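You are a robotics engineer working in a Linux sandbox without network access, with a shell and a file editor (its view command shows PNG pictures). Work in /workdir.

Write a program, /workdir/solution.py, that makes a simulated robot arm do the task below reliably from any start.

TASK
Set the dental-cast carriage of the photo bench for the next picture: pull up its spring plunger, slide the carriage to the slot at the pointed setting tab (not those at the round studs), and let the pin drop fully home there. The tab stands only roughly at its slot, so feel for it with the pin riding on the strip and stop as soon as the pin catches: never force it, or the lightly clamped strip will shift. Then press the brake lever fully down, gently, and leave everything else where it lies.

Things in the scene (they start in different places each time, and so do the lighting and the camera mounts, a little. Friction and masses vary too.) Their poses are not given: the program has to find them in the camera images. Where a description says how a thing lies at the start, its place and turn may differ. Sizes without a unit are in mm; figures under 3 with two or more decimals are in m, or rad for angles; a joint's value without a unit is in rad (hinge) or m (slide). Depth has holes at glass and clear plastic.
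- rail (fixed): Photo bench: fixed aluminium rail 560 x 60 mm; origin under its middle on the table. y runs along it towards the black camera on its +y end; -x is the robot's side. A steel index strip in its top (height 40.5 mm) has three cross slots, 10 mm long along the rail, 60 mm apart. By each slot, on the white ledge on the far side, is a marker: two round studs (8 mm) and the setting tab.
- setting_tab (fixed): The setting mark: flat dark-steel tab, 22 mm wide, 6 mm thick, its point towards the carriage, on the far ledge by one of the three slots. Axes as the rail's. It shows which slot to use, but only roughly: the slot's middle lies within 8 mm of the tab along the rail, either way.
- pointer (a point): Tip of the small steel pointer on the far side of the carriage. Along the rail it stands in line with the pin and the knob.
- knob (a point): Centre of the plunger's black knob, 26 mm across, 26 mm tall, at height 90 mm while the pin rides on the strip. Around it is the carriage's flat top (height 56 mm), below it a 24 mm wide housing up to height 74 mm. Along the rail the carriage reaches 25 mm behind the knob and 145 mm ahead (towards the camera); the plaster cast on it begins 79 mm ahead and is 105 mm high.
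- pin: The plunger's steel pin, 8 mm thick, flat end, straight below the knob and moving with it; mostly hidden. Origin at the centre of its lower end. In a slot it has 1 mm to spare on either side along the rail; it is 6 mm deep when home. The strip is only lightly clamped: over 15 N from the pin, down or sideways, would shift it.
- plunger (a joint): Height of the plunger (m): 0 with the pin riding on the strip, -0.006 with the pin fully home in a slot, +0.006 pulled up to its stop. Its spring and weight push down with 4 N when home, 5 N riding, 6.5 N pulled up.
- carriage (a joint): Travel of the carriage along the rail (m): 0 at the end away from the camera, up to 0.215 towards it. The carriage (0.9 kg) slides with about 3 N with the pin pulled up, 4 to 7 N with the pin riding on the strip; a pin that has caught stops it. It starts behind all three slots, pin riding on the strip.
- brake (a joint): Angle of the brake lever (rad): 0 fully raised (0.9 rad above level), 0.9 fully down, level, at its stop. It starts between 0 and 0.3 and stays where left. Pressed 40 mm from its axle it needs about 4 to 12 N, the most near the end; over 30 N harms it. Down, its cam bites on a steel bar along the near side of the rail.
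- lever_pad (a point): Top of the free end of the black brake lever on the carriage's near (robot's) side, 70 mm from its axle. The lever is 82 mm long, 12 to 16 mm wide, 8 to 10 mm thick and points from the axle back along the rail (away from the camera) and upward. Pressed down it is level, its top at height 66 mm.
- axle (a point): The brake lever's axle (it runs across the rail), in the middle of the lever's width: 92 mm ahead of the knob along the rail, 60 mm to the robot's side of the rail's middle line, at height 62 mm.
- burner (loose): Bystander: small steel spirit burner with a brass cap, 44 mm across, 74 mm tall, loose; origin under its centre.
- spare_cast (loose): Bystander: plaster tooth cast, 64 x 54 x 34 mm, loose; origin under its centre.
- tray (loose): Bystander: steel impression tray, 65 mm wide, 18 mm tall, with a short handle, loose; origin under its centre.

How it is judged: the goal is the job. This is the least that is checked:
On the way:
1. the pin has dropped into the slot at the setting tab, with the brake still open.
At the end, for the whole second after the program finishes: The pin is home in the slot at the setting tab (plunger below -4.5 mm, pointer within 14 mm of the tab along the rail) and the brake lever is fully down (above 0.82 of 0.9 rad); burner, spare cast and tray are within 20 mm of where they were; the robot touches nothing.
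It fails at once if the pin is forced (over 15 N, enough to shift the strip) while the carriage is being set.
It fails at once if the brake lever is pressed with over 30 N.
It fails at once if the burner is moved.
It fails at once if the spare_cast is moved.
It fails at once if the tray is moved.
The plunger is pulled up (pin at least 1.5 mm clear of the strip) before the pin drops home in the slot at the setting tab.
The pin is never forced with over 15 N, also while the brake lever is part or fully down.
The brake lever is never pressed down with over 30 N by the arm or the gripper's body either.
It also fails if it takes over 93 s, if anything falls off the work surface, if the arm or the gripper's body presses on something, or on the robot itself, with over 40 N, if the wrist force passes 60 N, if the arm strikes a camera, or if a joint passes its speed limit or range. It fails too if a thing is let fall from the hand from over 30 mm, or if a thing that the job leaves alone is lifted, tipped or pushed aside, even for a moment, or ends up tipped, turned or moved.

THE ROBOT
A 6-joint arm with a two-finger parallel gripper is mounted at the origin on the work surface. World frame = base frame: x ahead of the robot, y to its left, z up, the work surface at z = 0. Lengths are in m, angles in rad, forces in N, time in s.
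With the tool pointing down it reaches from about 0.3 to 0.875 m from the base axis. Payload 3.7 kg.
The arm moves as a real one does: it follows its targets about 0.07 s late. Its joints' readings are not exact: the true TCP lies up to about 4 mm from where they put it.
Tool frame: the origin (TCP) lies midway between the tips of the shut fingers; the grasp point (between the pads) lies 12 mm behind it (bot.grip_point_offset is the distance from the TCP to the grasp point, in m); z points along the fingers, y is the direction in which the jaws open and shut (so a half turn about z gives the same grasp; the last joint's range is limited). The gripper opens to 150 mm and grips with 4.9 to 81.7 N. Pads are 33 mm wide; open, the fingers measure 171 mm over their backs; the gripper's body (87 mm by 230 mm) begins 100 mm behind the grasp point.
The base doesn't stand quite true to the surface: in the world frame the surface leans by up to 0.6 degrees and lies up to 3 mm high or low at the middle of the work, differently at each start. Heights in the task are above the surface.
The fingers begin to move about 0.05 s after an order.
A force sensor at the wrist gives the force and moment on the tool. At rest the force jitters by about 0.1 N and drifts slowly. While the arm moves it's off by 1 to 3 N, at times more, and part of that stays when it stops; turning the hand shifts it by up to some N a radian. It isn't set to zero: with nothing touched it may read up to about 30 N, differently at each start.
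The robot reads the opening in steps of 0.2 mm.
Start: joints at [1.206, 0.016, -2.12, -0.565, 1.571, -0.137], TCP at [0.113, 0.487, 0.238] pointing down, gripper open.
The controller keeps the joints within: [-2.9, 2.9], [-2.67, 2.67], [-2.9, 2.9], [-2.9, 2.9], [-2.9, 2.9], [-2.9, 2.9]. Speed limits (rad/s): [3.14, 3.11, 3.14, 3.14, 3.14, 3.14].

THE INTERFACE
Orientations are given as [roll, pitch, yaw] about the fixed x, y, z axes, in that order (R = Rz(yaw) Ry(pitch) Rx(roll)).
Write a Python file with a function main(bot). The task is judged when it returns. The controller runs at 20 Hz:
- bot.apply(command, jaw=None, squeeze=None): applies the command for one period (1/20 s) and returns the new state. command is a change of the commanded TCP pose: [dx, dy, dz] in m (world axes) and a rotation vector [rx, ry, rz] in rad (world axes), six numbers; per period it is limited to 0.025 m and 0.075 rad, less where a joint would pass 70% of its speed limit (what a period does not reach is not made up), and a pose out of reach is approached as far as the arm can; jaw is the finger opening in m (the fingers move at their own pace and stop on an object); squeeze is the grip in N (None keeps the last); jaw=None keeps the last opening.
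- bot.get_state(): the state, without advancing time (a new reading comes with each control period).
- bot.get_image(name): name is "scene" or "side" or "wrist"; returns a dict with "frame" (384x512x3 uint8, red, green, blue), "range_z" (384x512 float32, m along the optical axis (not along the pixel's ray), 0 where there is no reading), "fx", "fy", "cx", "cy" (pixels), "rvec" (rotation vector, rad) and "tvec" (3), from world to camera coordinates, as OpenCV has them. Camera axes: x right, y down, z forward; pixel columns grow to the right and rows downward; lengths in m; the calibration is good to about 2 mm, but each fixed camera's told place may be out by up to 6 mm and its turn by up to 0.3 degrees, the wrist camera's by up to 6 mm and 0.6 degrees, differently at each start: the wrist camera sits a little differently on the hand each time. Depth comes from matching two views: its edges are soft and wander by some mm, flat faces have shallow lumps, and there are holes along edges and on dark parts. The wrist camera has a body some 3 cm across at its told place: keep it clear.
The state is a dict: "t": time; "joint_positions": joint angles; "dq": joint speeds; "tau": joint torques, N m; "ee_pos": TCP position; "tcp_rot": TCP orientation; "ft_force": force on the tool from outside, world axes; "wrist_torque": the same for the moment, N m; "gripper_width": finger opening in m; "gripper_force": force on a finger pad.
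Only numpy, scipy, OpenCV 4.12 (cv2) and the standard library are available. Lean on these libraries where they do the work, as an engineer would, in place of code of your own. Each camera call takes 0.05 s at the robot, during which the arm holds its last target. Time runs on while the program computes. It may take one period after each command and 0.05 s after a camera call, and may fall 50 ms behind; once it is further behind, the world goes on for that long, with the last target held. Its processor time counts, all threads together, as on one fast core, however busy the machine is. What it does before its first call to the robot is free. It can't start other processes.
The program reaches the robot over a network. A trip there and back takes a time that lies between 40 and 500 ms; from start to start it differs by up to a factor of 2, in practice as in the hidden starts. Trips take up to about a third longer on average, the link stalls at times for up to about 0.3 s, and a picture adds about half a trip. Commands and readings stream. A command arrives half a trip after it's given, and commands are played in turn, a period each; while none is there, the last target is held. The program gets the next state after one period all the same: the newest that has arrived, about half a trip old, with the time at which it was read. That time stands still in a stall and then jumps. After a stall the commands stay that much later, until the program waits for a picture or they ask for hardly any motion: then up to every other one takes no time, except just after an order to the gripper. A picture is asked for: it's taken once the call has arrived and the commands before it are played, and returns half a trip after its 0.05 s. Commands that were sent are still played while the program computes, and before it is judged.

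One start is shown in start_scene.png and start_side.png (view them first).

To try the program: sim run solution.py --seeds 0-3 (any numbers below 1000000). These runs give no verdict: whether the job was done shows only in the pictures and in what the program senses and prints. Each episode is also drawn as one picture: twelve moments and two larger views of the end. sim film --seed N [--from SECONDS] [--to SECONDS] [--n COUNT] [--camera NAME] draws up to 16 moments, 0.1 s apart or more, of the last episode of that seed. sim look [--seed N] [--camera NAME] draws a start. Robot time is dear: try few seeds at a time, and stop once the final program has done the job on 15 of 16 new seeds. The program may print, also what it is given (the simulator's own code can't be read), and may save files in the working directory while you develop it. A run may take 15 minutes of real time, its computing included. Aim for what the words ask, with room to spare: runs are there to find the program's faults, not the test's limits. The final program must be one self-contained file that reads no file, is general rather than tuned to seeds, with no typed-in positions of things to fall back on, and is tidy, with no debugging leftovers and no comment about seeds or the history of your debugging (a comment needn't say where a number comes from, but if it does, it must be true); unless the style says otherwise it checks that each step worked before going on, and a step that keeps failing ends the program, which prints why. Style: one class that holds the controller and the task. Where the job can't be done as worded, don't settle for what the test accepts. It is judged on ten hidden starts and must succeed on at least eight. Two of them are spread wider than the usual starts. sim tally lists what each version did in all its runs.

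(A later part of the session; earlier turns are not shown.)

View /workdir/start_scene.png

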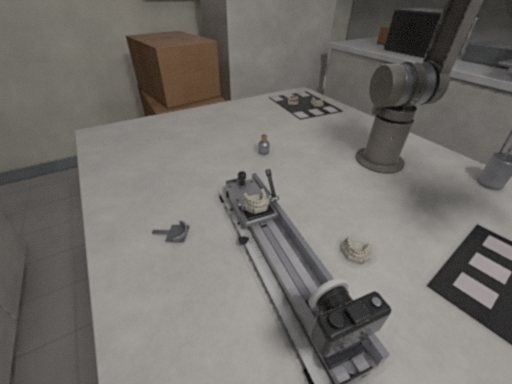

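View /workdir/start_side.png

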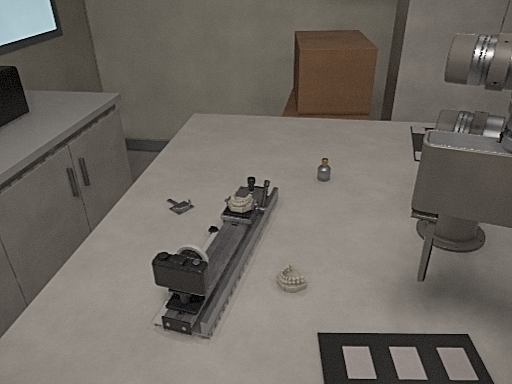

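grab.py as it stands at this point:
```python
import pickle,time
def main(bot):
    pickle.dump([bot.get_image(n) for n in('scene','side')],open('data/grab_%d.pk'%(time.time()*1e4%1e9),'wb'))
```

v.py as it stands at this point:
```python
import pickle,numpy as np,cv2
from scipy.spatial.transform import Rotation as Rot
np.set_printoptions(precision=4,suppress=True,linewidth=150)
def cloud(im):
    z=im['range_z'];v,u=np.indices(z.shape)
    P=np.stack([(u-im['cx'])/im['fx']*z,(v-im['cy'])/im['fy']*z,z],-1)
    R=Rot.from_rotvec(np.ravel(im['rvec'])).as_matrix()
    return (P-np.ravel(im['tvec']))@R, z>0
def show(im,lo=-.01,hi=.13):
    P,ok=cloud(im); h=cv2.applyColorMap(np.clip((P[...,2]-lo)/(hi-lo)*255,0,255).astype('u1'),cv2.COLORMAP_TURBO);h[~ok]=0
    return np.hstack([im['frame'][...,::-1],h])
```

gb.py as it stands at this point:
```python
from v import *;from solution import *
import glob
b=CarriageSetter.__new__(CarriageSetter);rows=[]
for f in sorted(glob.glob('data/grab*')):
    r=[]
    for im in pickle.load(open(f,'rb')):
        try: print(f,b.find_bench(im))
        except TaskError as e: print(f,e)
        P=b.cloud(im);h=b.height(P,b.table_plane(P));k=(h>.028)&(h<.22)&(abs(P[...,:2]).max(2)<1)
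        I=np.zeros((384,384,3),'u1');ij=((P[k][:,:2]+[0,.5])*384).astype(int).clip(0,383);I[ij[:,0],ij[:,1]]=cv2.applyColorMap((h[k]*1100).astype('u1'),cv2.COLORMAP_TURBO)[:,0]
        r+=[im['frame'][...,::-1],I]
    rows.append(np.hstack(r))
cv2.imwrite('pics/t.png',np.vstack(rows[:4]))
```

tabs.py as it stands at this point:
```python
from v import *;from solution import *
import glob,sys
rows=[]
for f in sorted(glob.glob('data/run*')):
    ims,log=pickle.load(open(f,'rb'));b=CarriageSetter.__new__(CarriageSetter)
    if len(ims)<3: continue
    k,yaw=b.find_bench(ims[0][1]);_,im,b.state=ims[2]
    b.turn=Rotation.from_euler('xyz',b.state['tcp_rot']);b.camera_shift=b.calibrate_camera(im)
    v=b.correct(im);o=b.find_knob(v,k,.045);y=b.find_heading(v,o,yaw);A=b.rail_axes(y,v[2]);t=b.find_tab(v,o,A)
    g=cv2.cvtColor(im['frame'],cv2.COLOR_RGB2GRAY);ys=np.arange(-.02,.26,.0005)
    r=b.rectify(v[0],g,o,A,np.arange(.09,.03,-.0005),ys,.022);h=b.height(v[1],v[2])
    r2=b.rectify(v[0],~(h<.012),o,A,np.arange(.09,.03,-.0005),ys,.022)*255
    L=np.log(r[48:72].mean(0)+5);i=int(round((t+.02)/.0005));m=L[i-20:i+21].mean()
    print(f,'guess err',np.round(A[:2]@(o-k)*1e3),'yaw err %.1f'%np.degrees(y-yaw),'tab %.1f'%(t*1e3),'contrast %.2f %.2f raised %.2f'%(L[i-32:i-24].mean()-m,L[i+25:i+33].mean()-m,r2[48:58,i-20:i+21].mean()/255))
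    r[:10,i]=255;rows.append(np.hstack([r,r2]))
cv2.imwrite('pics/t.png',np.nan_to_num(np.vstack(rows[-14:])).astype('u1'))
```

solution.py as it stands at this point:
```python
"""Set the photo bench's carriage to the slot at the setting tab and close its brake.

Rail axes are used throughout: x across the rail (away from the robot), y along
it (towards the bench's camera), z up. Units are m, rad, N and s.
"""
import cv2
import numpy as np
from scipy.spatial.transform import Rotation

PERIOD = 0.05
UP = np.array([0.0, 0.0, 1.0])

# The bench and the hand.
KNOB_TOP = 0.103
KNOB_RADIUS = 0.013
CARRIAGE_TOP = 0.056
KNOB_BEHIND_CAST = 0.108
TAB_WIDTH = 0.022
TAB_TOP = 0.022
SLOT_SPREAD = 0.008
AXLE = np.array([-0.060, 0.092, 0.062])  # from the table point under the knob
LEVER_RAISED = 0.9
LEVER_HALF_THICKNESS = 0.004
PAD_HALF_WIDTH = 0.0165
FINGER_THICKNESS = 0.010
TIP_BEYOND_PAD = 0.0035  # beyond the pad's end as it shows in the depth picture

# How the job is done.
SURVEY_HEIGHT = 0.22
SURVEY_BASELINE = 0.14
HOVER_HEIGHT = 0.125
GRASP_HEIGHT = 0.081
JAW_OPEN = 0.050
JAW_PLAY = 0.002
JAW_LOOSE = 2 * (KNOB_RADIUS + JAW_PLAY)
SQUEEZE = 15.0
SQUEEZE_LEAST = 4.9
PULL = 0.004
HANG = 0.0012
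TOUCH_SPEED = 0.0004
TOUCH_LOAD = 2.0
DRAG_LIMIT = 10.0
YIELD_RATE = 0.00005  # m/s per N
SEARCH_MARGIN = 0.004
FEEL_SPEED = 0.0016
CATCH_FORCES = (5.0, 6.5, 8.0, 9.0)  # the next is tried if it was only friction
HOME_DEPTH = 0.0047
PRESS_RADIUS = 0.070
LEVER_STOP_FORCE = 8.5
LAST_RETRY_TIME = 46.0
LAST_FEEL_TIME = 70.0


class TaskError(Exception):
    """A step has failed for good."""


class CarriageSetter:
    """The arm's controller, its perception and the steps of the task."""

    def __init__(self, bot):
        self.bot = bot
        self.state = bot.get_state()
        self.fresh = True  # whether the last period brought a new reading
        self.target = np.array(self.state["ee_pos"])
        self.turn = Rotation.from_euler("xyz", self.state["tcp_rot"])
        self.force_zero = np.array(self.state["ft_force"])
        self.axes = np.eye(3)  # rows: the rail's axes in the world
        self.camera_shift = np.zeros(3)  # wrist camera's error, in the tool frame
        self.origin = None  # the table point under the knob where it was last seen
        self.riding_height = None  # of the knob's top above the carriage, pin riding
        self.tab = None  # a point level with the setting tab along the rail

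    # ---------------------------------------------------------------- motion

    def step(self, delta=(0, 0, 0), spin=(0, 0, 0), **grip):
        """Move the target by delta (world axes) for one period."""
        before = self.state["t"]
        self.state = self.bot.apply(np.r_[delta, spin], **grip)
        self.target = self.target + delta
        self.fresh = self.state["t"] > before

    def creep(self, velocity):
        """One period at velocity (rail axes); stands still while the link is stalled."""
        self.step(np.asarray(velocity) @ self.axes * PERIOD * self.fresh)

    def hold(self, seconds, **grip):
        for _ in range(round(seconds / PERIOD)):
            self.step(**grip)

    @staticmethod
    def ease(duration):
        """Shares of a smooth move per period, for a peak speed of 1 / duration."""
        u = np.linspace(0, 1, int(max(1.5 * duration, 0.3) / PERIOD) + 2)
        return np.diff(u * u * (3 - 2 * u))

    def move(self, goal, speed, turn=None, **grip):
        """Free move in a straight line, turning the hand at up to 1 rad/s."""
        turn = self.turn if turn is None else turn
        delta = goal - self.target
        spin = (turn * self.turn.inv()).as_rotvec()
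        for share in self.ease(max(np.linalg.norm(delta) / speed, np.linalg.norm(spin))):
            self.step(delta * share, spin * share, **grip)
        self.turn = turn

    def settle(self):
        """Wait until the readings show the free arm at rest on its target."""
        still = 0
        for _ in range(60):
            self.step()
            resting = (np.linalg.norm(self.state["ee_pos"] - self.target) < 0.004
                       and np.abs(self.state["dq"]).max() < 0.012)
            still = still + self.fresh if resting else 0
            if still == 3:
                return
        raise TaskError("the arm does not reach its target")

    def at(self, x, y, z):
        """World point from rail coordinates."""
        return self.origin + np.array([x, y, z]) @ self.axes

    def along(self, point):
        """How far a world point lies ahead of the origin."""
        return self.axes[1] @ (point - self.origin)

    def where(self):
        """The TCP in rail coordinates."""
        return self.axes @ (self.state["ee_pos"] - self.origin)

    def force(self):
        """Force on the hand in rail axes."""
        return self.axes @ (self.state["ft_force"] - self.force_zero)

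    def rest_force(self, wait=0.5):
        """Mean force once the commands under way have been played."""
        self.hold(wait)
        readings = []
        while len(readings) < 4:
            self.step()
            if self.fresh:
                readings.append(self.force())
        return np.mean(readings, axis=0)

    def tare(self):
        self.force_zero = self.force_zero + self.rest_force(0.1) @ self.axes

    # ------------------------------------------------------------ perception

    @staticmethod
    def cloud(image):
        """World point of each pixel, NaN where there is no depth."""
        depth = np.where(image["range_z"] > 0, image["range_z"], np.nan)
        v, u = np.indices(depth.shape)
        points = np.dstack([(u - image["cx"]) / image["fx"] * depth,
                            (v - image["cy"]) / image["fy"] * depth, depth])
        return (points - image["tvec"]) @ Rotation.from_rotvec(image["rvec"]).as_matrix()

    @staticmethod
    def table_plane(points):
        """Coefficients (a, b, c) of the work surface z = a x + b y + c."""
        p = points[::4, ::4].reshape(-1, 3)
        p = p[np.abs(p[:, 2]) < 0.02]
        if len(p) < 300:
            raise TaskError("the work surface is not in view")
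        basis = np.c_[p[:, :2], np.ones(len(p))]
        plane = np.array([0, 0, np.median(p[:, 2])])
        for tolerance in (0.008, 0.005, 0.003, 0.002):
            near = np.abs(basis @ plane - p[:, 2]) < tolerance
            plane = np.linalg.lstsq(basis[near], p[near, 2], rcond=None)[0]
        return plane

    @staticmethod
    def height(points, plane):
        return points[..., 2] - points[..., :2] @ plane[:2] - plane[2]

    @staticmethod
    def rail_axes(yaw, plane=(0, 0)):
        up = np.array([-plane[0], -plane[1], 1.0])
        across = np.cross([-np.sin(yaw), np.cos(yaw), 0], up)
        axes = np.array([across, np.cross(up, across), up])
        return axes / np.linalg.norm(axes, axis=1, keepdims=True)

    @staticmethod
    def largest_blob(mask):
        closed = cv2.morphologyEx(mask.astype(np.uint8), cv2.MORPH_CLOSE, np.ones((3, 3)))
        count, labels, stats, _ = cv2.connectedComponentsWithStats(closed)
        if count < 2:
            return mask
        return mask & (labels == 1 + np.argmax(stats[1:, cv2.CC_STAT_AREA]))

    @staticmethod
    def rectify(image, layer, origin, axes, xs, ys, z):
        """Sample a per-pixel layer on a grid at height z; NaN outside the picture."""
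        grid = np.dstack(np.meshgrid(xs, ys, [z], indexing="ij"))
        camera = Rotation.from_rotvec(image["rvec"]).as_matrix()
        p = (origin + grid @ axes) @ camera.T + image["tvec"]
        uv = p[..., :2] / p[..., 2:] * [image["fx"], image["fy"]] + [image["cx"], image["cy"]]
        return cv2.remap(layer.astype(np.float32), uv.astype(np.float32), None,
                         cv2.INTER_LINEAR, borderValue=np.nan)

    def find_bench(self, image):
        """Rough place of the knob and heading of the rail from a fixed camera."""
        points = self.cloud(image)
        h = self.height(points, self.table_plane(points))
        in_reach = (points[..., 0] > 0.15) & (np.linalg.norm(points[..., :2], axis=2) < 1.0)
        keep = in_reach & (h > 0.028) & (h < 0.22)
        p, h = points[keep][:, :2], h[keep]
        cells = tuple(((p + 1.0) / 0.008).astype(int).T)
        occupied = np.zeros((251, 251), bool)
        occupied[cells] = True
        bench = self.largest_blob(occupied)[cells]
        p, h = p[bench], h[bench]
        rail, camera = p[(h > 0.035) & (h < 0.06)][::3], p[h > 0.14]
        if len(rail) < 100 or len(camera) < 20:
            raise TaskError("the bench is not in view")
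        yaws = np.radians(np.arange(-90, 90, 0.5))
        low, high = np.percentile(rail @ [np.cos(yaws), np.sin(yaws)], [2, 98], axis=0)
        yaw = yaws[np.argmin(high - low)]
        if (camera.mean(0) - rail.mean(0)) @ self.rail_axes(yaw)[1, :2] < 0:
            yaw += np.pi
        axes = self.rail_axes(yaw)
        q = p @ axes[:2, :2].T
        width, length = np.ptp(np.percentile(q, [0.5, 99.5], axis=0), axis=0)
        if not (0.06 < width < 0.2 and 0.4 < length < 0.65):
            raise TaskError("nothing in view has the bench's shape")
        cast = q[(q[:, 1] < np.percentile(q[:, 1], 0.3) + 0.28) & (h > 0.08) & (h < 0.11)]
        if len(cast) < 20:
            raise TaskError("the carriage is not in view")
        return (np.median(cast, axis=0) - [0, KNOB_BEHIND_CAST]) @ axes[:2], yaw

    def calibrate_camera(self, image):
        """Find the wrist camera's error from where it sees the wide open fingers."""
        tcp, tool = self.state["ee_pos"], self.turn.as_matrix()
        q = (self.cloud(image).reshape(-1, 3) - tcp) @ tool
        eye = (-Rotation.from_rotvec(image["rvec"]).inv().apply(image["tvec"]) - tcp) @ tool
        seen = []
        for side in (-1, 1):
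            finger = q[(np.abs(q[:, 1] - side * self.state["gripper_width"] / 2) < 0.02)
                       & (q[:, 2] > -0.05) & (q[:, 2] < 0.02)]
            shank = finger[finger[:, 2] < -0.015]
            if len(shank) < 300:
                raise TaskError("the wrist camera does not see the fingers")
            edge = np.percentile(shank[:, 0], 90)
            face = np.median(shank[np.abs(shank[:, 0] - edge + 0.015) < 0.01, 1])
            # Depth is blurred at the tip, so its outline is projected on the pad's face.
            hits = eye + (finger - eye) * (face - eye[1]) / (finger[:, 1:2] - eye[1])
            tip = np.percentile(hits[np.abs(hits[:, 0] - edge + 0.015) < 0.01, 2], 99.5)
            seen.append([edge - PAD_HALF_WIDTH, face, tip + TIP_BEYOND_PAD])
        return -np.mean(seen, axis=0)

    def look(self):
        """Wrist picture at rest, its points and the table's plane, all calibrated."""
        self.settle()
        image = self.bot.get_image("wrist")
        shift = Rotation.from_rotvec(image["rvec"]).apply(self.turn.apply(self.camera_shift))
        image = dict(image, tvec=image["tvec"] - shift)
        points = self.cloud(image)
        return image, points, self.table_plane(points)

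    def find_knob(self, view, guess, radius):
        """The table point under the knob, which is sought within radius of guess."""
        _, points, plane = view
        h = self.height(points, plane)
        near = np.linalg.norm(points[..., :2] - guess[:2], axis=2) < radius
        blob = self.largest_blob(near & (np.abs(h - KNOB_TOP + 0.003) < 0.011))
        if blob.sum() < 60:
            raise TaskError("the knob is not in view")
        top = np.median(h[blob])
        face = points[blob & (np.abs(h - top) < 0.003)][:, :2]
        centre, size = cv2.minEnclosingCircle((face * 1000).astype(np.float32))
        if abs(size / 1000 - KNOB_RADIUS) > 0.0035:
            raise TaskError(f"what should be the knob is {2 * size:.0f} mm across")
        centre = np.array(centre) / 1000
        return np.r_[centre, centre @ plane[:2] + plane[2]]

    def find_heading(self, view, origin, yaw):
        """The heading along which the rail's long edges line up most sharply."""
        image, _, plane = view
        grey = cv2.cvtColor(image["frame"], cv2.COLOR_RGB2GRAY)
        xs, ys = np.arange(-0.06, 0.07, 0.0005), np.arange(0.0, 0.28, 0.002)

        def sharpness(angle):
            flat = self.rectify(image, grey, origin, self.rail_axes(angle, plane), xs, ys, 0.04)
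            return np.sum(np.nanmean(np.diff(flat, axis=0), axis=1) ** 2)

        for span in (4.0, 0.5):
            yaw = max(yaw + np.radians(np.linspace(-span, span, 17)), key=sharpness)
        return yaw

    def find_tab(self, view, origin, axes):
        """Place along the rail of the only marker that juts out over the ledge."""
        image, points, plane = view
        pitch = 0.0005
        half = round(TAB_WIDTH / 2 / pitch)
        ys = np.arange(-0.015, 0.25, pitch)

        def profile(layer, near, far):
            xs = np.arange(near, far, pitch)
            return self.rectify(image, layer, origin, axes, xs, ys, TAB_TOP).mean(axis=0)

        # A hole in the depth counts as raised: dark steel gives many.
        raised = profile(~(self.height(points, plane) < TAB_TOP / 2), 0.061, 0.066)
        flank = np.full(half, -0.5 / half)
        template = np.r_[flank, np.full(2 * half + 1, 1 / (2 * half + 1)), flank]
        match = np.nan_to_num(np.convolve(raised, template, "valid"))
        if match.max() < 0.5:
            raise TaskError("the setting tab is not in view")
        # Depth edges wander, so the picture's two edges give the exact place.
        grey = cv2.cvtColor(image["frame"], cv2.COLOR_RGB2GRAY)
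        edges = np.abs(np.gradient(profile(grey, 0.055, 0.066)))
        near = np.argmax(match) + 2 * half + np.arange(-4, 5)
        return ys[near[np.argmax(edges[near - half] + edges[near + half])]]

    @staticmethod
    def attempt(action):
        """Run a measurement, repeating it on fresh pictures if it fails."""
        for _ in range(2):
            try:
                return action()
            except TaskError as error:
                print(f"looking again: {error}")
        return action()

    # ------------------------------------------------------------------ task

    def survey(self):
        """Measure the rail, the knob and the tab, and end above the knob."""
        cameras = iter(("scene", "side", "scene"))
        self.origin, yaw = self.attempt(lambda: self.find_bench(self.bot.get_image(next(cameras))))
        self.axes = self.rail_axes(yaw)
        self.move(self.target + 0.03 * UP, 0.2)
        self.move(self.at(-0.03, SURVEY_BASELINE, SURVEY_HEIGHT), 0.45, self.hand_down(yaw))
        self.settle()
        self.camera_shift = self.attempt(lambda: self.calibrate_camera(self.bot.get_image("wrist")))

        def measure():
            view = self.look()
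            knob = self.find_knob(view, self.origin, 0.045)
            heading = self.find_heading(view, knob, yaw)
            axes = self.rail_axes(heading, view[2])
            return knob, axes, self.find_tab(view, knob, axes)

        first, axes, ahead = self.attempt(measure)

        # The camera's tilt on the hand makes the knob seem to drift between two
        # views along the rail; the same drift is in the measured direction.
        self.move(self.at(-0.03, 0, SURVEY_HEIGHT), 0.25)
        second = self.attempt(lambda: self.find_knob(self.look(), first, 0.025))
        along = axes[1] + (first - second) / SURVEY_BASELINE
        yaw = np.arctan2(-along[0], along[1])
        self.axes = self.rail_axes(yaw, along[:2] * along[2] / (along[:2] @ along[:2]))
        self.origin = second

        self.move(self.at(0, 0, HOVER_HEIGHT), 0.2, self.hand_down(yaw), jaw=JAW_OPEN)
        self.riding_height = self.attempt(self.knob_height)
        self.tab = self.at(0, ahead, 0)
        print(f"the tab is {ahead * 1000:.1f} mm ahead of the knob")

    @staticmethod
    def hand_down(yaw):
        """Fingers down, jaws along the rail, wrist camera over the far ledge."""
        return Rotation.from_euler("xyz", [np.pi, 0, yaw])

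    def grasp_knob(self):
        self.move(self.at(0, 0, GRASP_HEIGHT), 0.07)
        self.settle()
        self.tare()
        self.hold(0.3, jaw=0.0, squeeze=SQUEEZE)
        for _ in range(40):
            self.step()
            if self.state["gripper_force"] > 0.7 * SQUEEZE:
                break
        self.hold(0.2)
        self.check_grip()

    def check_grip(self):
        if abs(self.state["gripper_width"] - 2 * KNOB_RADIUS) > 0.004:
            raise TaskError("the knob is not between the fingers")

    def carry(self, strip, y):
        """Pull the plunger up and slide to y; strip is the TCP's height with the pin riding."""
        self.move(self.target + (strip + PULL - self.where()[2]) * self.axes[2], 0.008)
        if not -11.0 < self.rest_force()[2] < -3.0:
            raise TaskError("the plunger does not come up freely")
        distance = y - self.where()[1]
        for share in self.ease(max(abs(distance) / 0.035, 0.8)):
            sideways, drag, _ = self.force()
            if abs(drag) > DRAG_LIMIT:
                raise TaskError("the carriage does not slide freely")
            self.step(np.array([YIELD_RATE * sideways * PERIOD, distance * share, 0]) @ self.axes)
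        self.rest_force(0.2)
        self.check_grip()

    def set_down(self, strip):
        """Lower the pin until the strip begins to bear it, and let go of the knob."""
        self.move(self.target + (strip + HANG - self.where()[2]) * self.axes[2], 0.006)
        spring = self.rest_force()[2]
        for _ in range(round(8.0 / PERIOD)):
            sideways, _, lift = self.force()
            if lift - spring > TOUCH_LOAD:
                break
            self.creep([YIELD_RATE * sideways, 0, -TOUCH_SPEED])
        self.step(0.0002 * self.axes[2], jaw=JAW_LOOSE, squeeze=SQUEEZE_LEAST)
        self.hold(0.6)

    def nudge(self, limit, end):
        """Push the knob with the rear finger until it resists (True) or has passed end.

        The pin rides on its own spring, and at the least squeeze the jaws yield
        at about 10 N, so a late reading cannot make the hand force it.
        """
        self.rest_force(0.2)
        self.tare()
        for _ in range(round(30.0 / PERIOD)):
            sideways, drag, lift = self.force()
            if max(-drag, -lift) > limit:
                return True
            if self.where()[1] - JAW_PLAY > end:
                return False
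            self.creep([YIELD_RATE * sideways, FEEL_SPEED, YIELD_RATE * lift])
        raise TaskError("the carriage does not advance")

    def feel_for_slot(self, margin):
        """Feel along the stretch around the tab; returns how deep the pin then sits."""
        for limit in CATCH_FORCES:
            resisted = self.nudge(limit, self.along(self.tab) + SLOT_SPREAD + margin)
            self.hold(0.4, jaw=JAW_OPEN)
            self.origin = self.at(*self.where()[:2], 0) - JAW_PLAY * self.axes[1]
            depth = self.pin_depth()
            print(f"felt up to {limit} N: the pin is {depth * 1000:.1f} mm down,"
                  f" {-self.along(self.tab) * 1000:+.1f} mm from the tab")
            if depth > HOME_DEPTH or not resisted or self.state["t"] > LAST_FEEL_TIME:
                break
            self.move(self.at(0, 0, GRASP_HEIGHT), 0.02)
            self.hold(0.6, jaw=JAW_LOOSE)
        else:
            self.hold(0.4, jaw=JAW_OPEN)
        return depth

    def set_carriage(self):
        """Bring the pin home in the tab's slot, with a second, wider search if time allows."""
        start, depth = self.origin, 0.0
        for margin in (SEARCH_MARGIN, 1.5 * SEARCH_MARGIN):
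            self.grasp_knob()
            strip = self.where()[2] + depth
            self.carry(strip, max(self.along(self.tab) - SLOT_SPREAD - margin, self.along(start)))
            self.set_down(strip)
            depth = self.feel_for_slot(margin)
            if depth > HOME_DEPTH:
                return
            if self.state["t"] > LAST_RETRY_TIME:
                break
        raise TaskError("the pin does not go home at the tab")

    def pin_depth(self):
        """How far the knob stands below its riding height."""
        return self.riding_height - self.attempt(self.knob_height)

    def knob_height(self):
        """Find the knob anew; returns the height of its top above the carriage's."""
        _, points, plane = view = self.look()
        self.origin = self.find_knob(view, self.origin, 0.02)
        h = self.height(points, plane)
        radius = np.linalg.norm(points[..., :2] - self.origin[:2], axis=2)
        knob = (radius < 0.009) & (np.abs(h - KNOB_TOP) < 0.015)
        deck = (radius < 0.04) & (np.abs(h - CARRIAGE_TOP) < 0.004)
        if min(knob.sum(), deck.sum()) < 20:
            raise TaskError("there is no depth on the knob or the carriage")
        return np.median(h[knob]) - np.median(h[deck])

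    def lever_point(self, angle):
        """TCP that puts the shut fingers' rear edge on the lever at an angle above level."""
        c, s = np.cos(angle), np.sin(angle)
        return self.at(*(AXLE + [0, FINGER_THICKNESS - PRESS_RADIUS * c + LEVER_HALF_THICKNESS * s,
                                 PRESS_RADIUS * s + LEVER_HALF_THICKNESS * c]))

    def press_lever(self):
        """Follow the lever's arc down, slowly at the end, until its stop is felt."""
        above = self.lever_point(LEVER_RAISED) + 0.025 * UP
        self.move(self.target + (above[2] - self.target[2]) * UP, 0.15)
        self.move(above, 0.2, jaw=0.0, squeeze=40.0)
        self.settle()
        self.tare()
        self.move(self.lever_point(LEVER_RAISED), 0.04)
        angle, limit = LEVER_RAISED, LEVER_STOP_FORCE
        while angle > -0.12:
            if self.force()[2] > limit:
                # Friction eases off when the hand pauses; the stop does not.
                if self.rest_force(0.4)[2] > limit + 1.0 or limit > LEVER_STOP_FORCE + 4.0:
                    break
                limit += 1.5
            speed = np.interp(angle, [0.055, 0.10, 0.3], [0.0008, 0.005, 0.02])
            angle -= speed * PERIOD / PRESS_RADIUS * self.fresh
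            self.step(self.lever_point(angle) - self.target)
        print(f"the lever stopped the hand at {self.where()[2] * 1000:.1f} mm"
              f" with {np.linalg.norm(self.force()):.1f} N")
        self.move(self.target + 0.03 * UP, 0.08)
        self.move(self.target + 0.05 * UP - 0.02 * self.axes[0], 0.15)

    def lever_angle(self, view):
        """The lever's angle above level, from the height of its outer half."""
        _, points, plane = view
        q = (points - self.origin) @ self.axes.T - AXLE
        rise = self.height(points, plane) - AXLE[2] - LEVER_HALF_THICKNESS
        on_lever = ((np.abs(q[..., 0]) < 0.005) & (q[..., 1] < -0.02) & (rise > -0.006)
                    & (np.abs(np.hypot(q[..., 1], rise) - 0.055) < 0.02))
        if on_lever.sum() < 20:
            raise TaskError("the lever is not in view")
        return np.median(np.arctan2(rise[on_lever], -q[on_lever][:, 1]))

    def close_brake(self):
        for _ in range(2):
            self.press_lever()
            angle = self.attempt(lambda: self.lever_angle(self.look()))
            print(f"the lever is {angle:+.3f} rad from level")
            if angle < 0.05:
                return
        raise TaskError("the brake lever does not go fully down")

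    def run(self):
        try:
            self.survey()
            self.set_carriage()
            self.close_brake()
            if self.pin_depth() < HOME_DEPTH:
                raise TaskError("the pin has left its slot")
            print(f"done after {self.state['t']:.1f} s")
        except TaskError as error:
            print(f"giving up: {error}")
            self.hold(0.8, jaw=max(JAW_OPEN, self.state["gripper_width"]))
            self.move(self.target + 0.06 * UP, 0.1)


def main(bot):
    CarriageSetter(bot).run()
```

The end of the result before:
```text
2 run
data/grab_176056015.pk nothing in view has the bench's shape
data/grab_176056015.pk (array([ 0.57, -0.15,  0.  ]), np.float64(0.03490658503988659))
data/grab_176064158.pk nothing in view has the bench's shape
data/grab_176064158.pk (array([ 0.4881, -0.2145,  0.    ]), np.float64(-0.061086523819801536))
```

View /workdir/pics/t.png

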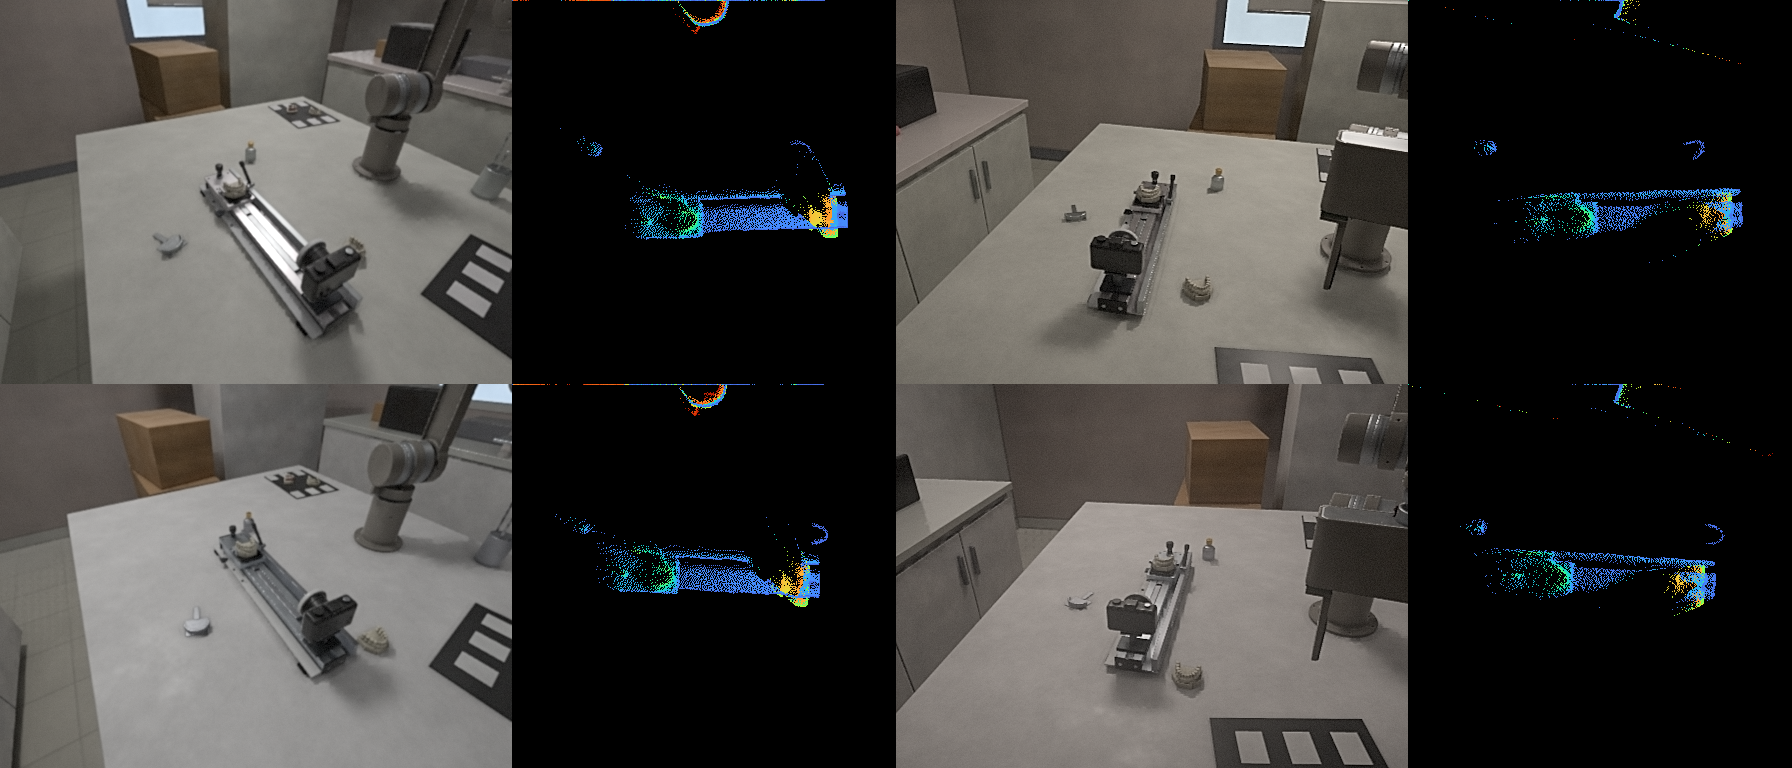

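```bash
cd /workdir; python3 - <<'E'
s=open('solution.py').read()
a=s.index('        low, high = np.percentile(rail @');b=s.index('    def calibrate_camera(')
s=s[:a]+'''        low, high = np.percentile(rail @ [np.cos(yaws), np.sin(yaws)], [5, 95], axis=0)
        yaw = yaws[np.argmin(high - low)]
        camera = np.median(camera, axis=0)
        if (camera - rail.mean(0)) @ self.rail_axes(yaw)[1, :2] < 0:
            yaw += np.pi
        axes = self.rail_axes(yaw)
        # Stray depth can join a bystander to the bench: keep to the camera's line.
        q = (p - camera) @ axes[:2, :2].T
        in_line = np.abs(q[:, 0]) < 0.05
        cast = q[in_line & (np.abs(q[:, 1] + 0.35) < 0.17) & (h > 0.08) & (h < 0.11)]
        if np.min(high - low) > 0.16 or len(cast) < 20:
            raise TaskError("nothing in view has the bench's shape")
        offset = np.median(cast, axis=0) - [0, KNOB_BEHIND_CAST]
        return np.r_[camera, 0] + offset @ axes[:2], yaw

'''+s[b:]
open('solution.py','w').write(s)
E
sim run grab.py --seeds 200-213 | tail -1; cat > gb2.py <<'E'
from v import *;from solution import *
import glob
b=CarriageSetter.__new__(CarriageSetter)
for f in sorted(glob.glob('data/grab*')):
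    (k,y),(k2,y2)=[b.find_bench(im) for im in pickle.load(open(f,'rb'))]
    print(k,'%.1f'%np.degrees(y),'diff',np.round((k2-k)*1e3),'%.1f'%np.degrees(y2-y))
E
python3 gb2.py; sed -i 's/v=b.correct(im)/b.settle=lambda:0;b.bot=type("B",(),{"get_image":lambda s,n:im})();v=b.look()/' tabs.py; python3 tabs.py
```

```text
14 run
[ 0.583  -0.1486  0.    ] 2.0 diff [-11.   1.   0.] -0.5
[ 0.5008 -0.2104  0.    ] -3.0 diff [-11.  -2.   0.] -1.0
[ 0.6258 -0.0486  0.    ] -5.5 diff [-13.  11.   0.] -0.5
[ 0.5279 -0.0149  0.    ] 3.5 diff [-11.  11.   0.] -0.5
[ 0.6258 -0.1295  0.    ] 1.5 diff [-10.  -0.   0.] -1.0
[ 0.5965 -0.1127  0.    ] -4.5 diff [-22.   3.   0.] -0.5
[0.543  0.0179 0.    ] -4.0 diff [-11.   7.   0.] -1.0
[ 0.4837 -0.1419  0.    ] -3.5 diff [-4. 11.  0.] 1.0
[ 0.5584 -0.0975  0.    ] 1.0 diff [ 0. 10.  0.] 0.5
[ 0.5622 -0.1269  0.    ] -5.5 diff [-11.   5.   0.] 0.0
[ 0.5274 -0.0872  0.    ] 1.0 diff [-9.  6.  0.] 0.0
[ 0.5527 -0.1987  0.    ] 2.5 diff [-10.   9.   0.] -1.0
[ 0.5643 -0.1694  0.    ] -9.0 diff [-15.  -7.   0.] 0.5
[ 0.6513 -0.0073  0.    ] 3.0 diff [-13.   8.   0.] -0.5
[ 0.6125 -0.2076  0.    ] 5.0 diff [-3.  8.  0.] -0.5
[ 0.6065 -0.0916  0.    ] -2.0 diff [-21.   4.   0.] 0.0
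data/run_16951998.pk guess err [-15.   0.] yaw err -1.4 tab 181.5 contrast 0.14 0.16 raised 1.00
data/run_17048167.pk guess err [-11.   0.] yaw err 0.3 tab 107.0 contrast 0.66 0.87 raised 1.00
data/run_17108196.pk guess err [-8. -3.] yaw err -0.3 tab 52.5 contrast 0.69 0.85 raised 1.00
data/run_17115902.pk guess err [-2. -6.] yaw err -0.1 tab 47.5 contrast 0.37 0.97 raised 1.00
data/run_17322219.pk guess err [-11.   0.] yaw err 0.2 tab 107.0 contrast 0.70 0.88 raised 1.00
data/run_17323465.pk guess err [-3. -5.] yaw err 0.4 tab 155.5 contrast 0.21 0.33 raised 0.98
data/run_17501462.pk guess err [-8. -4.] yaw err -0.3 tab 53.0 contrast 0.72 0.83 raised 0.99
```

```bash
cd /workdir; sed -i 's/self.at(-0.03, /self.at(SURVEY_X, /; s/^SURVEY_HEIGHT = 0.22/SURVEY_X = -0.04\nSURVEY_HEIGHT = 0.22/' solution.py; awk 'length>100' solution.py; sim run solution.py --seeds 300-303
```

```text
seed 300: ran (54.69 s, 0.47 s of it while the program computed)
  peaks (forces smoothed over 0.04 s; joint_speed as a share of its limit): {'wrist_N': 12.0, 'joint_speed': 0.4}
  printed:
    the tab is 65.0 mm ahead of the knob
    felt up to 5.0 N: the pin is 6.1 mm down, +7.9 mm from the tab
    the lever stopped the hand at 66.9 mm with 12.2 N
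    the lever is -0.013 rad from level
    done after 52.9 s
seed 301: ran (56.25 s, 0.94 s of it while the program computed)
  peaks (forces smoothed over 0.04 s; joint_speed as a share of its limit): {'wrist_N': 11.57, 'joint_speed': 0.35}
  printed:
    the tab is 175.0 mm ahead of the knob
    felt up to 5.0 N: the pin is 6.0 mm down, +3.7 mm from the tab
    the lever stopped the hand at 67.2 mm with 11.8 N
    the lever is -0.006 rad from level
    done after 54.5 s
seed 302: ran (51.63 s, 0.24 s of it while the program computed)
  peaks (forces smoothed over 0.04 s; joint_speed as a share of its limit): {'wrist_N': 12.52, 'joint_speed': 0.31}
  printed:
    the tab is 96.5 mm ahead of the knob
    felt up to 5.0 N: the pin is 6.0 mm down, -1.4 mm from the tab
    the lever stopped the hand at 66.0 mm with 12.6 N
    the lever is -0.020 rad from level
    done after 49.7 s
seed 303: ran (49.73 s, 0.74 s of it while the program computed)
  peaks (forces smoothed over 0.04 s; joint_speed as a share of its limit): {'wrist_N': 11.58, 'joint_speed': 0.3}
  printed:
    the tab is 155.0 mm ahead of the knob
    felt up to 5.0 N: the pin is 6.1 mm down, -3.2 mm from the tab
    the lever stopped the hand at 66.9 mm with 11.7 N
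    the lever is -0.013 rad from level
    done after 48.1 s
seed 300 drawn, picture: /workdir/pics/film_34_300.png
seed 301 drawn, picture: /workdir/pics/film_34_301.png
seed 302 drawn, picture: /workdir/pics/film_34_302.png
seed 303 drawn, picture: /workdir/pics/film_34_303.png
4 run
```

```bash
cd /workdir; sim run solution.py --seeds 304-309
```

View /workdir/pics/film_34_301.png

```text
seed 304: ran (57.56 s, 2.09 s of it while the program computed)
  peaks (forces smoothed over 0.04 s; joint_speed as a share of its limit): {'wrist_N': 11.58, 'joint_speed': 0.4}
  printed:
    the tab is 121.0 mm ahead of the knob
    felt up to 5.0 N: the pin is 6.1 mm down, +5.8 mm from the tab
    the lever stopped the hand at 66.8 mm with 11.5 N
    the lever is -0.010 rad from level
    done after 55.8 s
seed 305: ran (50.89 s, 0.3 s of it while the program computed)
  peaks (forces smoothed over 0.04 s; joint_speed as a share of its limit): {'wrist_N': 11.3, 'joint_speed': 0.3}
  printed:
    the tab is 107.0 mm ahead of the knob
    felt up to 5.0 N: the pin is 5.9 mm down, +2.5 mm from the tab
    the lever stopped the hand at 66.8 mm with 11.4 N
    the lever is -0.008 rad from level
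    done after 49.2 s
seed 306: ran (62.66 s, 1.35 s of it while the program computed)
  peaks (forces smoothed over 0.04 s; joint_speed as a share of its limit): {'wrist_N': 11.84, 'joint_speed': 0.42}
  printed:
    the tab is 175.5 mm ahead of the knob
    felt up to 5.0 N: the pin is 6.0 mm down, +8.7 mm from the tab
    the lever stopped the hand at 65.9 mm with 12.2 N
    the lever is -0.018 rad from level
    done after 60.9 s
seed 307: ran (51.79 s, 2.57 s of it while the program computed)
  peaks (forces smoothed over 0.04 s; joint_speed as a share of its limit): {'wrist_N': 11.42, 'joint_speed': 0.33}
  printed:
    the tab is 106.0 mm ahead of the knob
    felt up to 5.0 N: the pin is 6.1 mm down, -4.8 mm from the tab
    the lever stopped the hand at 66.7 mm with 11.6 N
    the lever is -0.010 rad from level
    done after 50.1 s
seed 308: ran (50.51 s, 0.05 s of it while the program computed)
  peaks (forces smoothed over 0.04 s; joint_speed as a share of its limit): {'wrist_N': 11.58, 'joint_speed': 0.33}
  printed:
    the tab is 162.0 mm ahead of the knob
    felt up to 5.0 N: the pin is 6.1 mm down, -4.7 mm from the tab
    the lever stopped the hand at 66.1 mm with 11.6 N
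    the lever is -0.007 rad from level
    done after 48.8 s
seed 309: ran (56.11 s, 0.2 s of it while the program computed)
  peaks (forces smoothed over 0.04 s; joint_speed as a share of its limit): {'wrist_N': 11.59, 'joint_speed': 0.33}
  printed:
    the tab is 123.0 mm ahead of the knob
    felt up to 5.0 N: the pin is 6.0 mm down, +3.0 mm from the tab
    the lever stopped the hand at 66.9 mm with 11.7 N
    the lever is -0.013 rad from level
    done after 54.2 s
seed 304 drawn, picture: /workdir/pics/film_40_304.png
seed 305 drawn, picture: /workdir/pics/film_40_305.png
seed 306 drawn, picture: /workdir/pics/film_40_306.png
seed 307 drawn, picture: /workdir/pics/film_40_307.png
seed 308 drawn, picture: /workdir/pics/film_40_308.png
seed 309 drawn, picture: /workdir/pics/film_40_309.png
6 run
```

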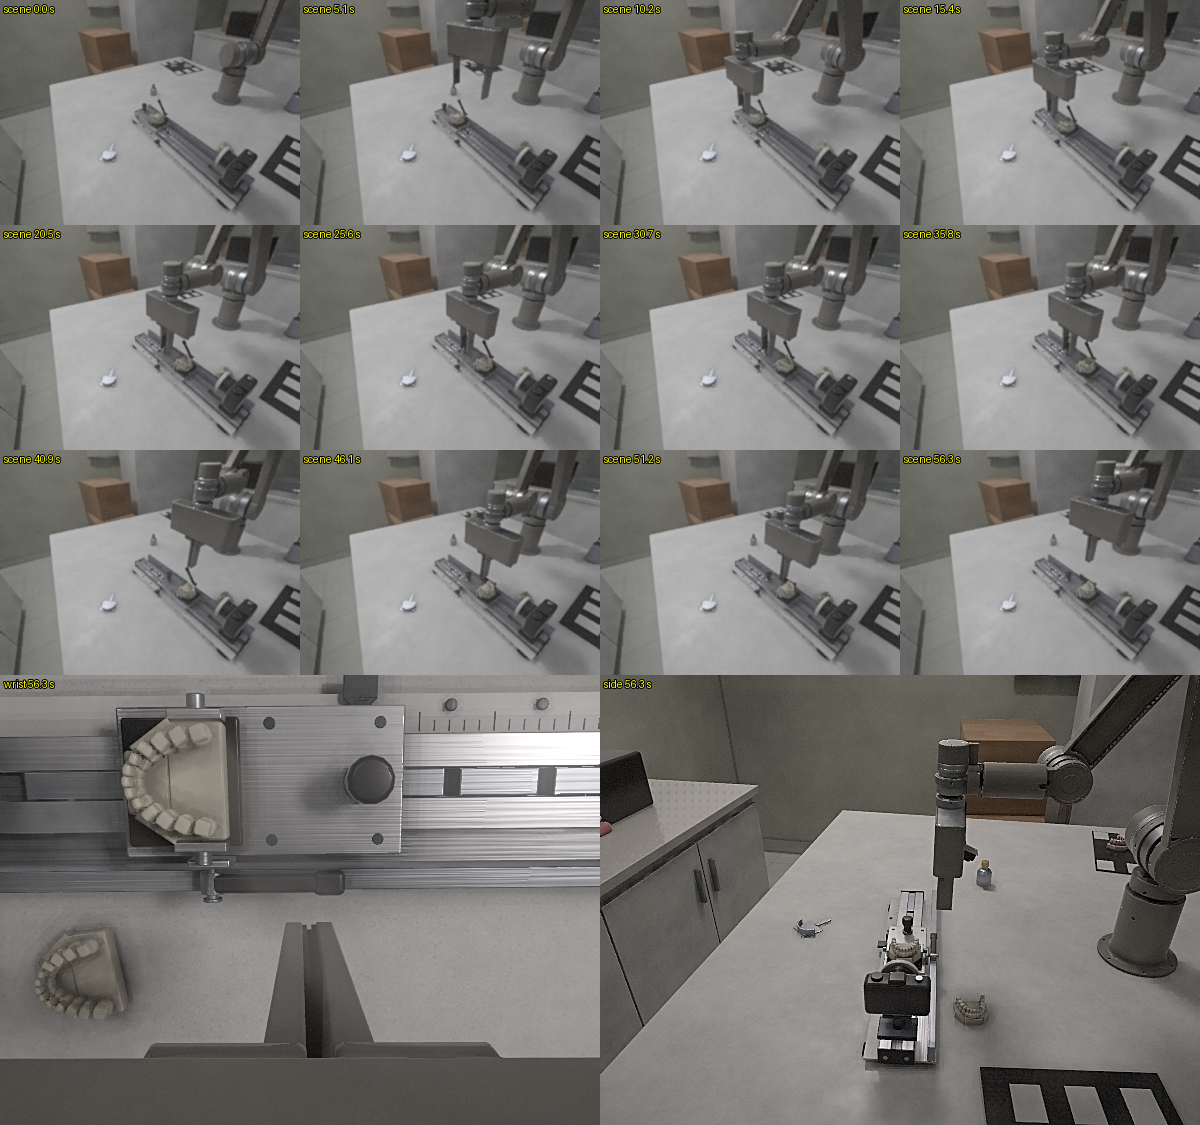

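```bash
cd /workdir; sim run solution.py --seeds 310-315; sim tally solution.py; python3 -c "
import cv2,glob,numpy as np
r=[]
for s in range(300,316):
    I=cv2.imread(glob.glob(f'pics/film_*_{s}.png')[0])
    r.append(np.hstack([cv2.resize(I[675:,:600],(300,225),interpolation=cv2.INTER_AREA),I[:225,:300],I[450:675,900:]]))
cv2.imwrite('pics/t.png',np.vstack([np.hstack(r[i:i+2]) for i in range(0,16,2)]))"
```

View /workdir/pics/t.png

```text
seed 310: ran (52.75 s, 0.48 s of it while the program computed)
  peaks (forces smoothed over 0.04 s; joint_speed as a share of its limit): {'wrist_N': 11.98, 'joint_speed': 0.34}
  printed:
    the tab is 125.0 mm ahead of the knob
    felt up to 5.0 N: the pin is 6.1 mm down, -0.5 mm from the tab
    the lever stopped the hand at 65.5 mm with 12.1 N
    the lever is -0.022 rad from level
    done after 51.0 s
seed 311: ran (56.4 s, 0.34 s of it while the program computed)
  peaks (forces smoothed over 0.04 s; joint_speed as a share of its limit): {'wrist_N': 11.64, 'joint_speed': 0.29}
  printed:
    the tab is 166.5 mm ahead of the knob
    felt up to 5.0 N: the pin is 6.0 mm down, +6.7 mm from the tab
    the lever stopped the hand at 66.6 mm with 11.5 N
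    the lever is -0.010 rad from level
    done after 54.7 s
seed 312: ran (49.66 s, 0.6 s of it while the program computed)
  peaks (forces smoothed over 0.04 s; joint_speed as a share of its limit): {'wrist_N': 11.2, 'joint_speed': 0.29}
  printed:
    the tab is 96.5 mm ahead of the knob
    felt up to 5.0 N: the pin is 6.0 mm down, -0.9 mm from the tab
    the lever stopped the hand at 66.9 mm with 10.6 N
    the lever is -0.012 rad from level
    done after 47.8 s
seed 313: ran (54.09 s, 0.38 s of it while the program computed)
  peaks (forces smoothed over 0.04 s; joint_speed as a share of its limit): {'wrist_N': 11.0, 'joint_speed': 0.36}
  printed:
    the tab is 169.5 mm ahead of the knob
    felt up to 5.0 N: the pin is 6.1 mm down, -0.1 mm from the tab
    the lever stopped the hand at 65.6 mm with 11.1 N
    the lever is -0.019 rad from level
    done after 52.4 s
seed 314: ran (48.75 s)
  peaks (forces smoothed over 0.04 s; joint_speed as a share of its limit): {'wrist_N': 11.78, 'joint_speed': 0.39}
  printed:
    the tab is 40.5 mm ahead of the knob
    felt up to 5.0 N: the pin is 5.9 mm down, -3.6 mm from the tab
    the lever stopped the hand at 65.5 mm with 11.8 N
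    the lever is -0.013 rad from level
    done after 46.8 s
seed 315: ran (50.38 s, 0.3 s of it while the program computed)
  peaks (forces smoothed over 0.04 s; joint_speed as a share of its limit): {'wrist_N': 11.53, 'joint_speed': 0.26}
  printed:
    the tab is 38.5 mm ahead of the knob
    felt up to 5.0 N: the pin is 6.0 mm down, +5.3 mm from the tab
    the lever stopped the hand at 66.6 mm with 11.5 N
    the lever is -0.015 rad from level
    done after 48.7 s
seed 310 drawn, picture: /workdir/pics/film_46_310.png
seed 311 drawn, picture: /workdir/pics/film_46_311.png
seed 312 drawn, picture: /workdir/pics/film_46_312.png
seed 313 drawn, picture: /workdir/pics/film_46_313.png
seed 314 drawn, picture: /workdir/pics/film_46_314.png
seed 315 drawn, picture: /workdir/pics/film_46_315.png
6 run
version 1, ex1.py: 1 runs, on seeds 0; peak wrist force 1 N, highest fall 0 mm, largest shift of a thing to be left alone 0 mm
version 2, r.py: 1 runs, on seeds 0; peak wrist force 47 N, highest fall 0 mm, largest shift of a thing to be left alone 0 mm
version 3, r.py: 1 runs, on seeds 1; peak wrist force 18 N, highest fall 0 mm, largest shift of a thing to be left alone 0 mm
version 4, r.py: 4 runs, on seeds 2-5; peak wrist force 12 N, highest fall 0 mm, largest shift of a thing to be left alone 0 mm
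version 5, r.py: 2 runs, on seeds 3-4; peak wrist force 12 N, highest fall 0 mm, largest shift of a thing to be left alone 0 mm
version 6, r.py: 1 runs, on seeds 5; peak wrist force 15 N, highest fall 0 mm, largest shift of a thing to be left alone 0 mm
version 7, solution.py: 4 runs, on seeds 100-103; peak wrist force 12 N, highest fall 0 mm, largest shift of a thing to be left alone 0 mm
version 8, grab.py: 16 runs, on seeds 101-102,200-213; peak wrist force 0 N, highest fall 0 mm, largest shift of a thing to be left alone 0 mm
version 9, solution.py as it stands: 16 runs, on seeds 300-315; peak wrist force 12 N, highest fall 0 mm, largest shift of a thing to be left alone 0 mm
```

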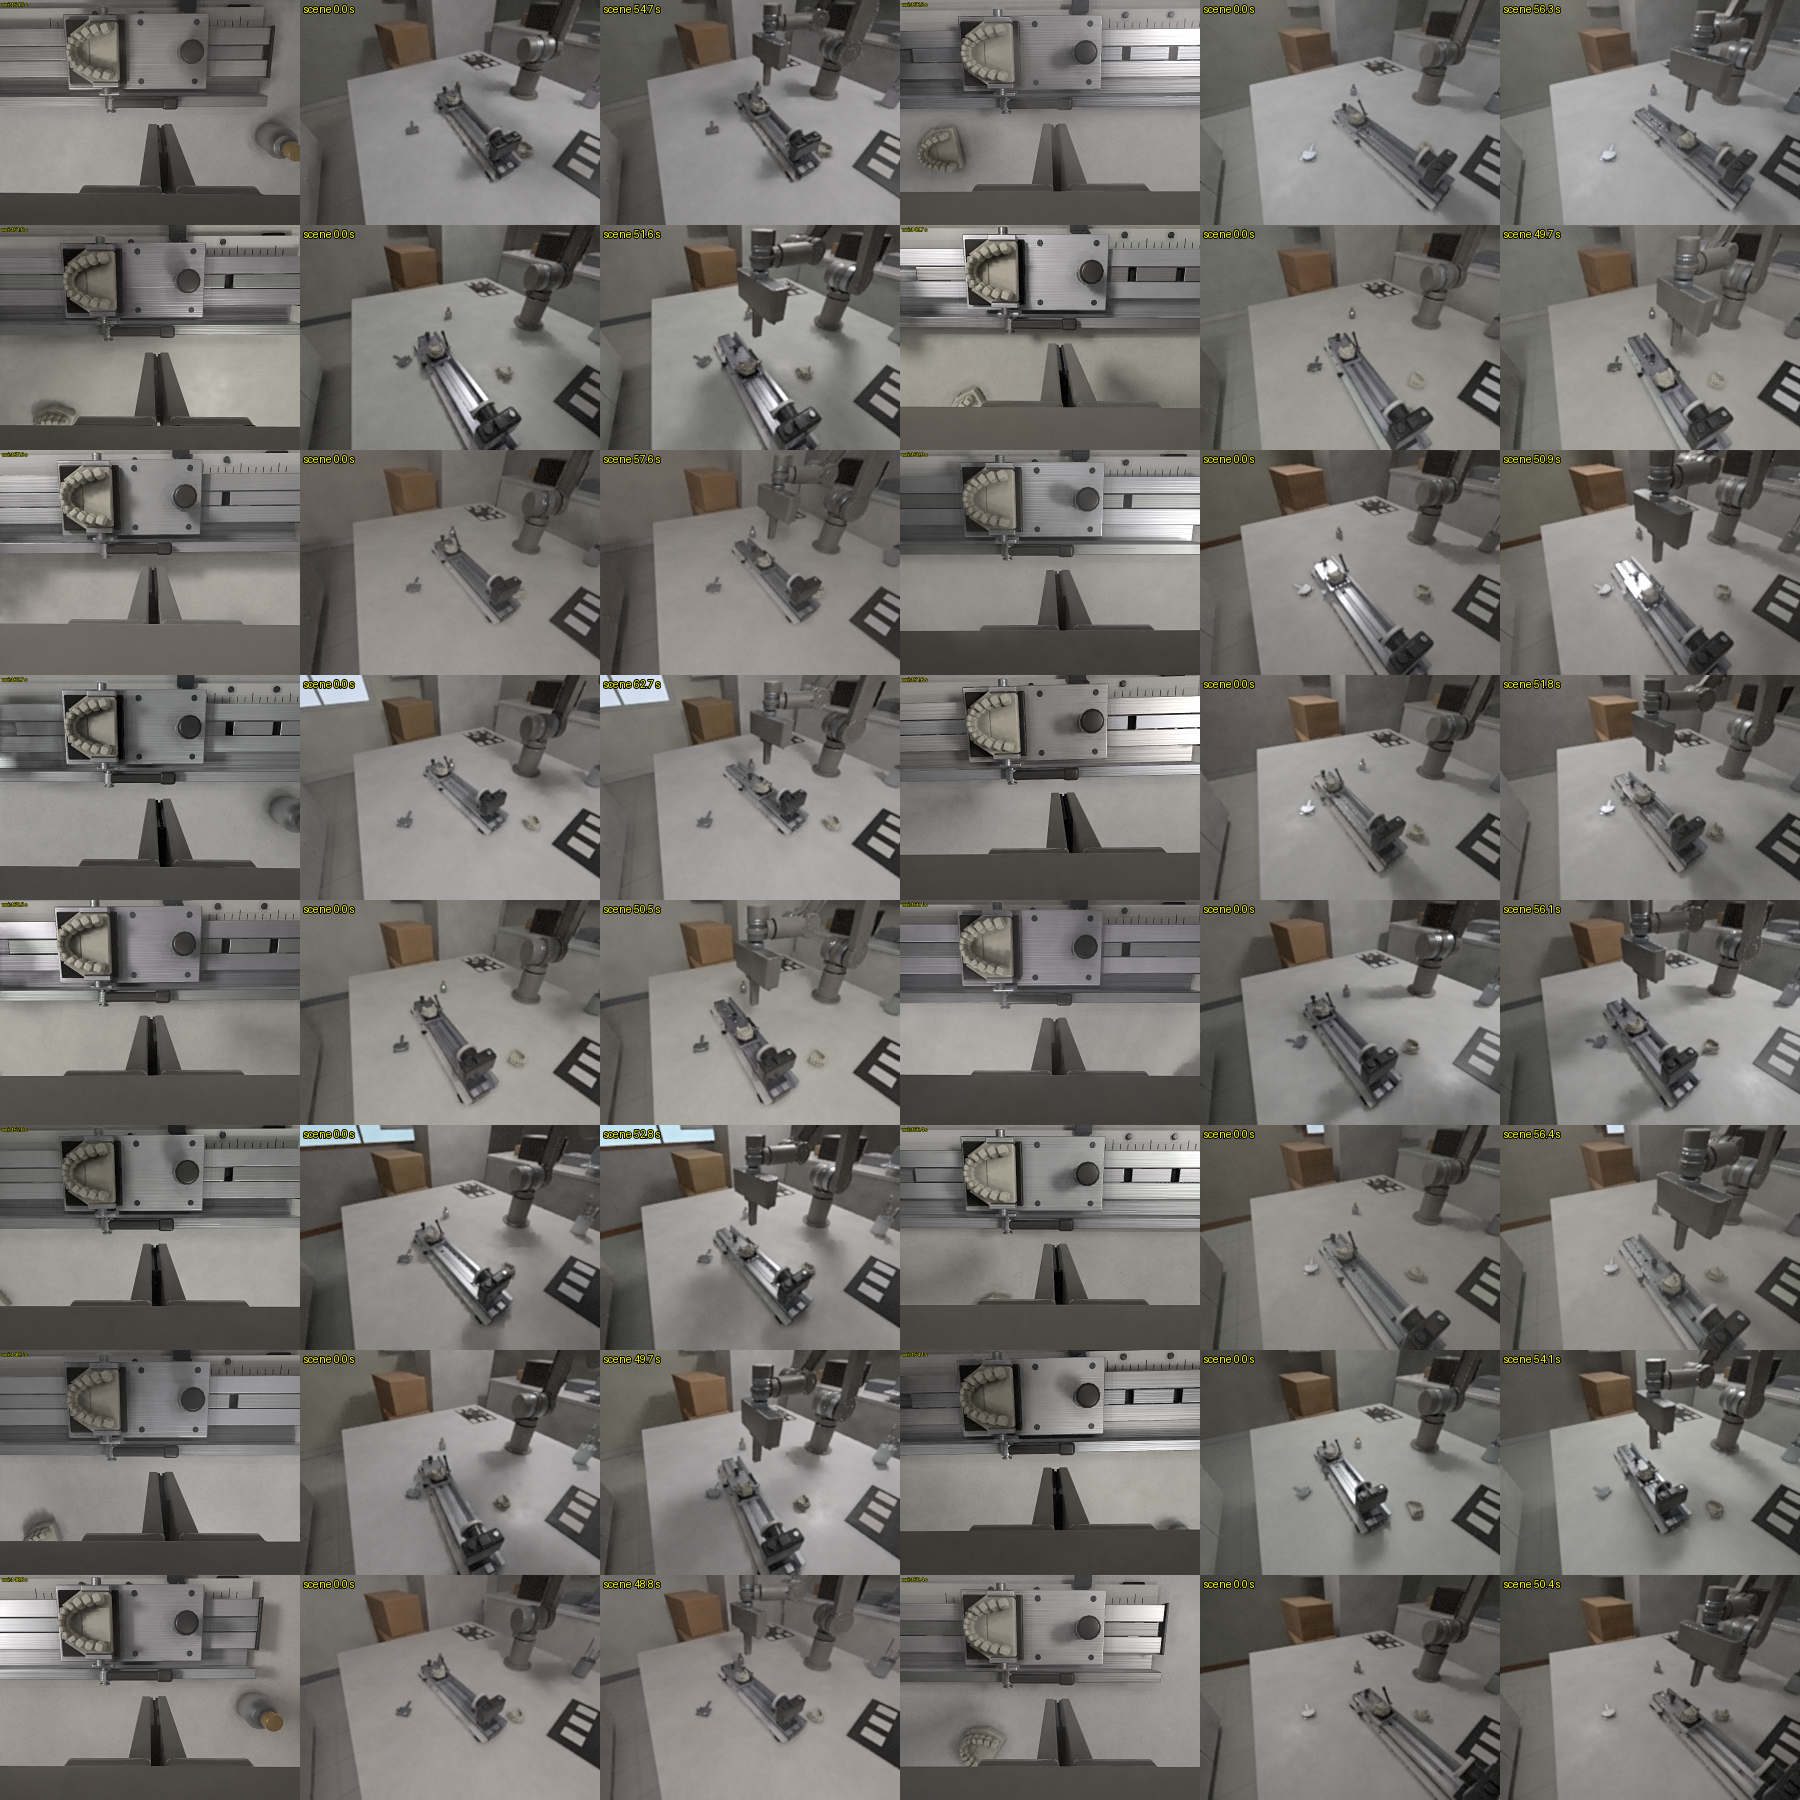

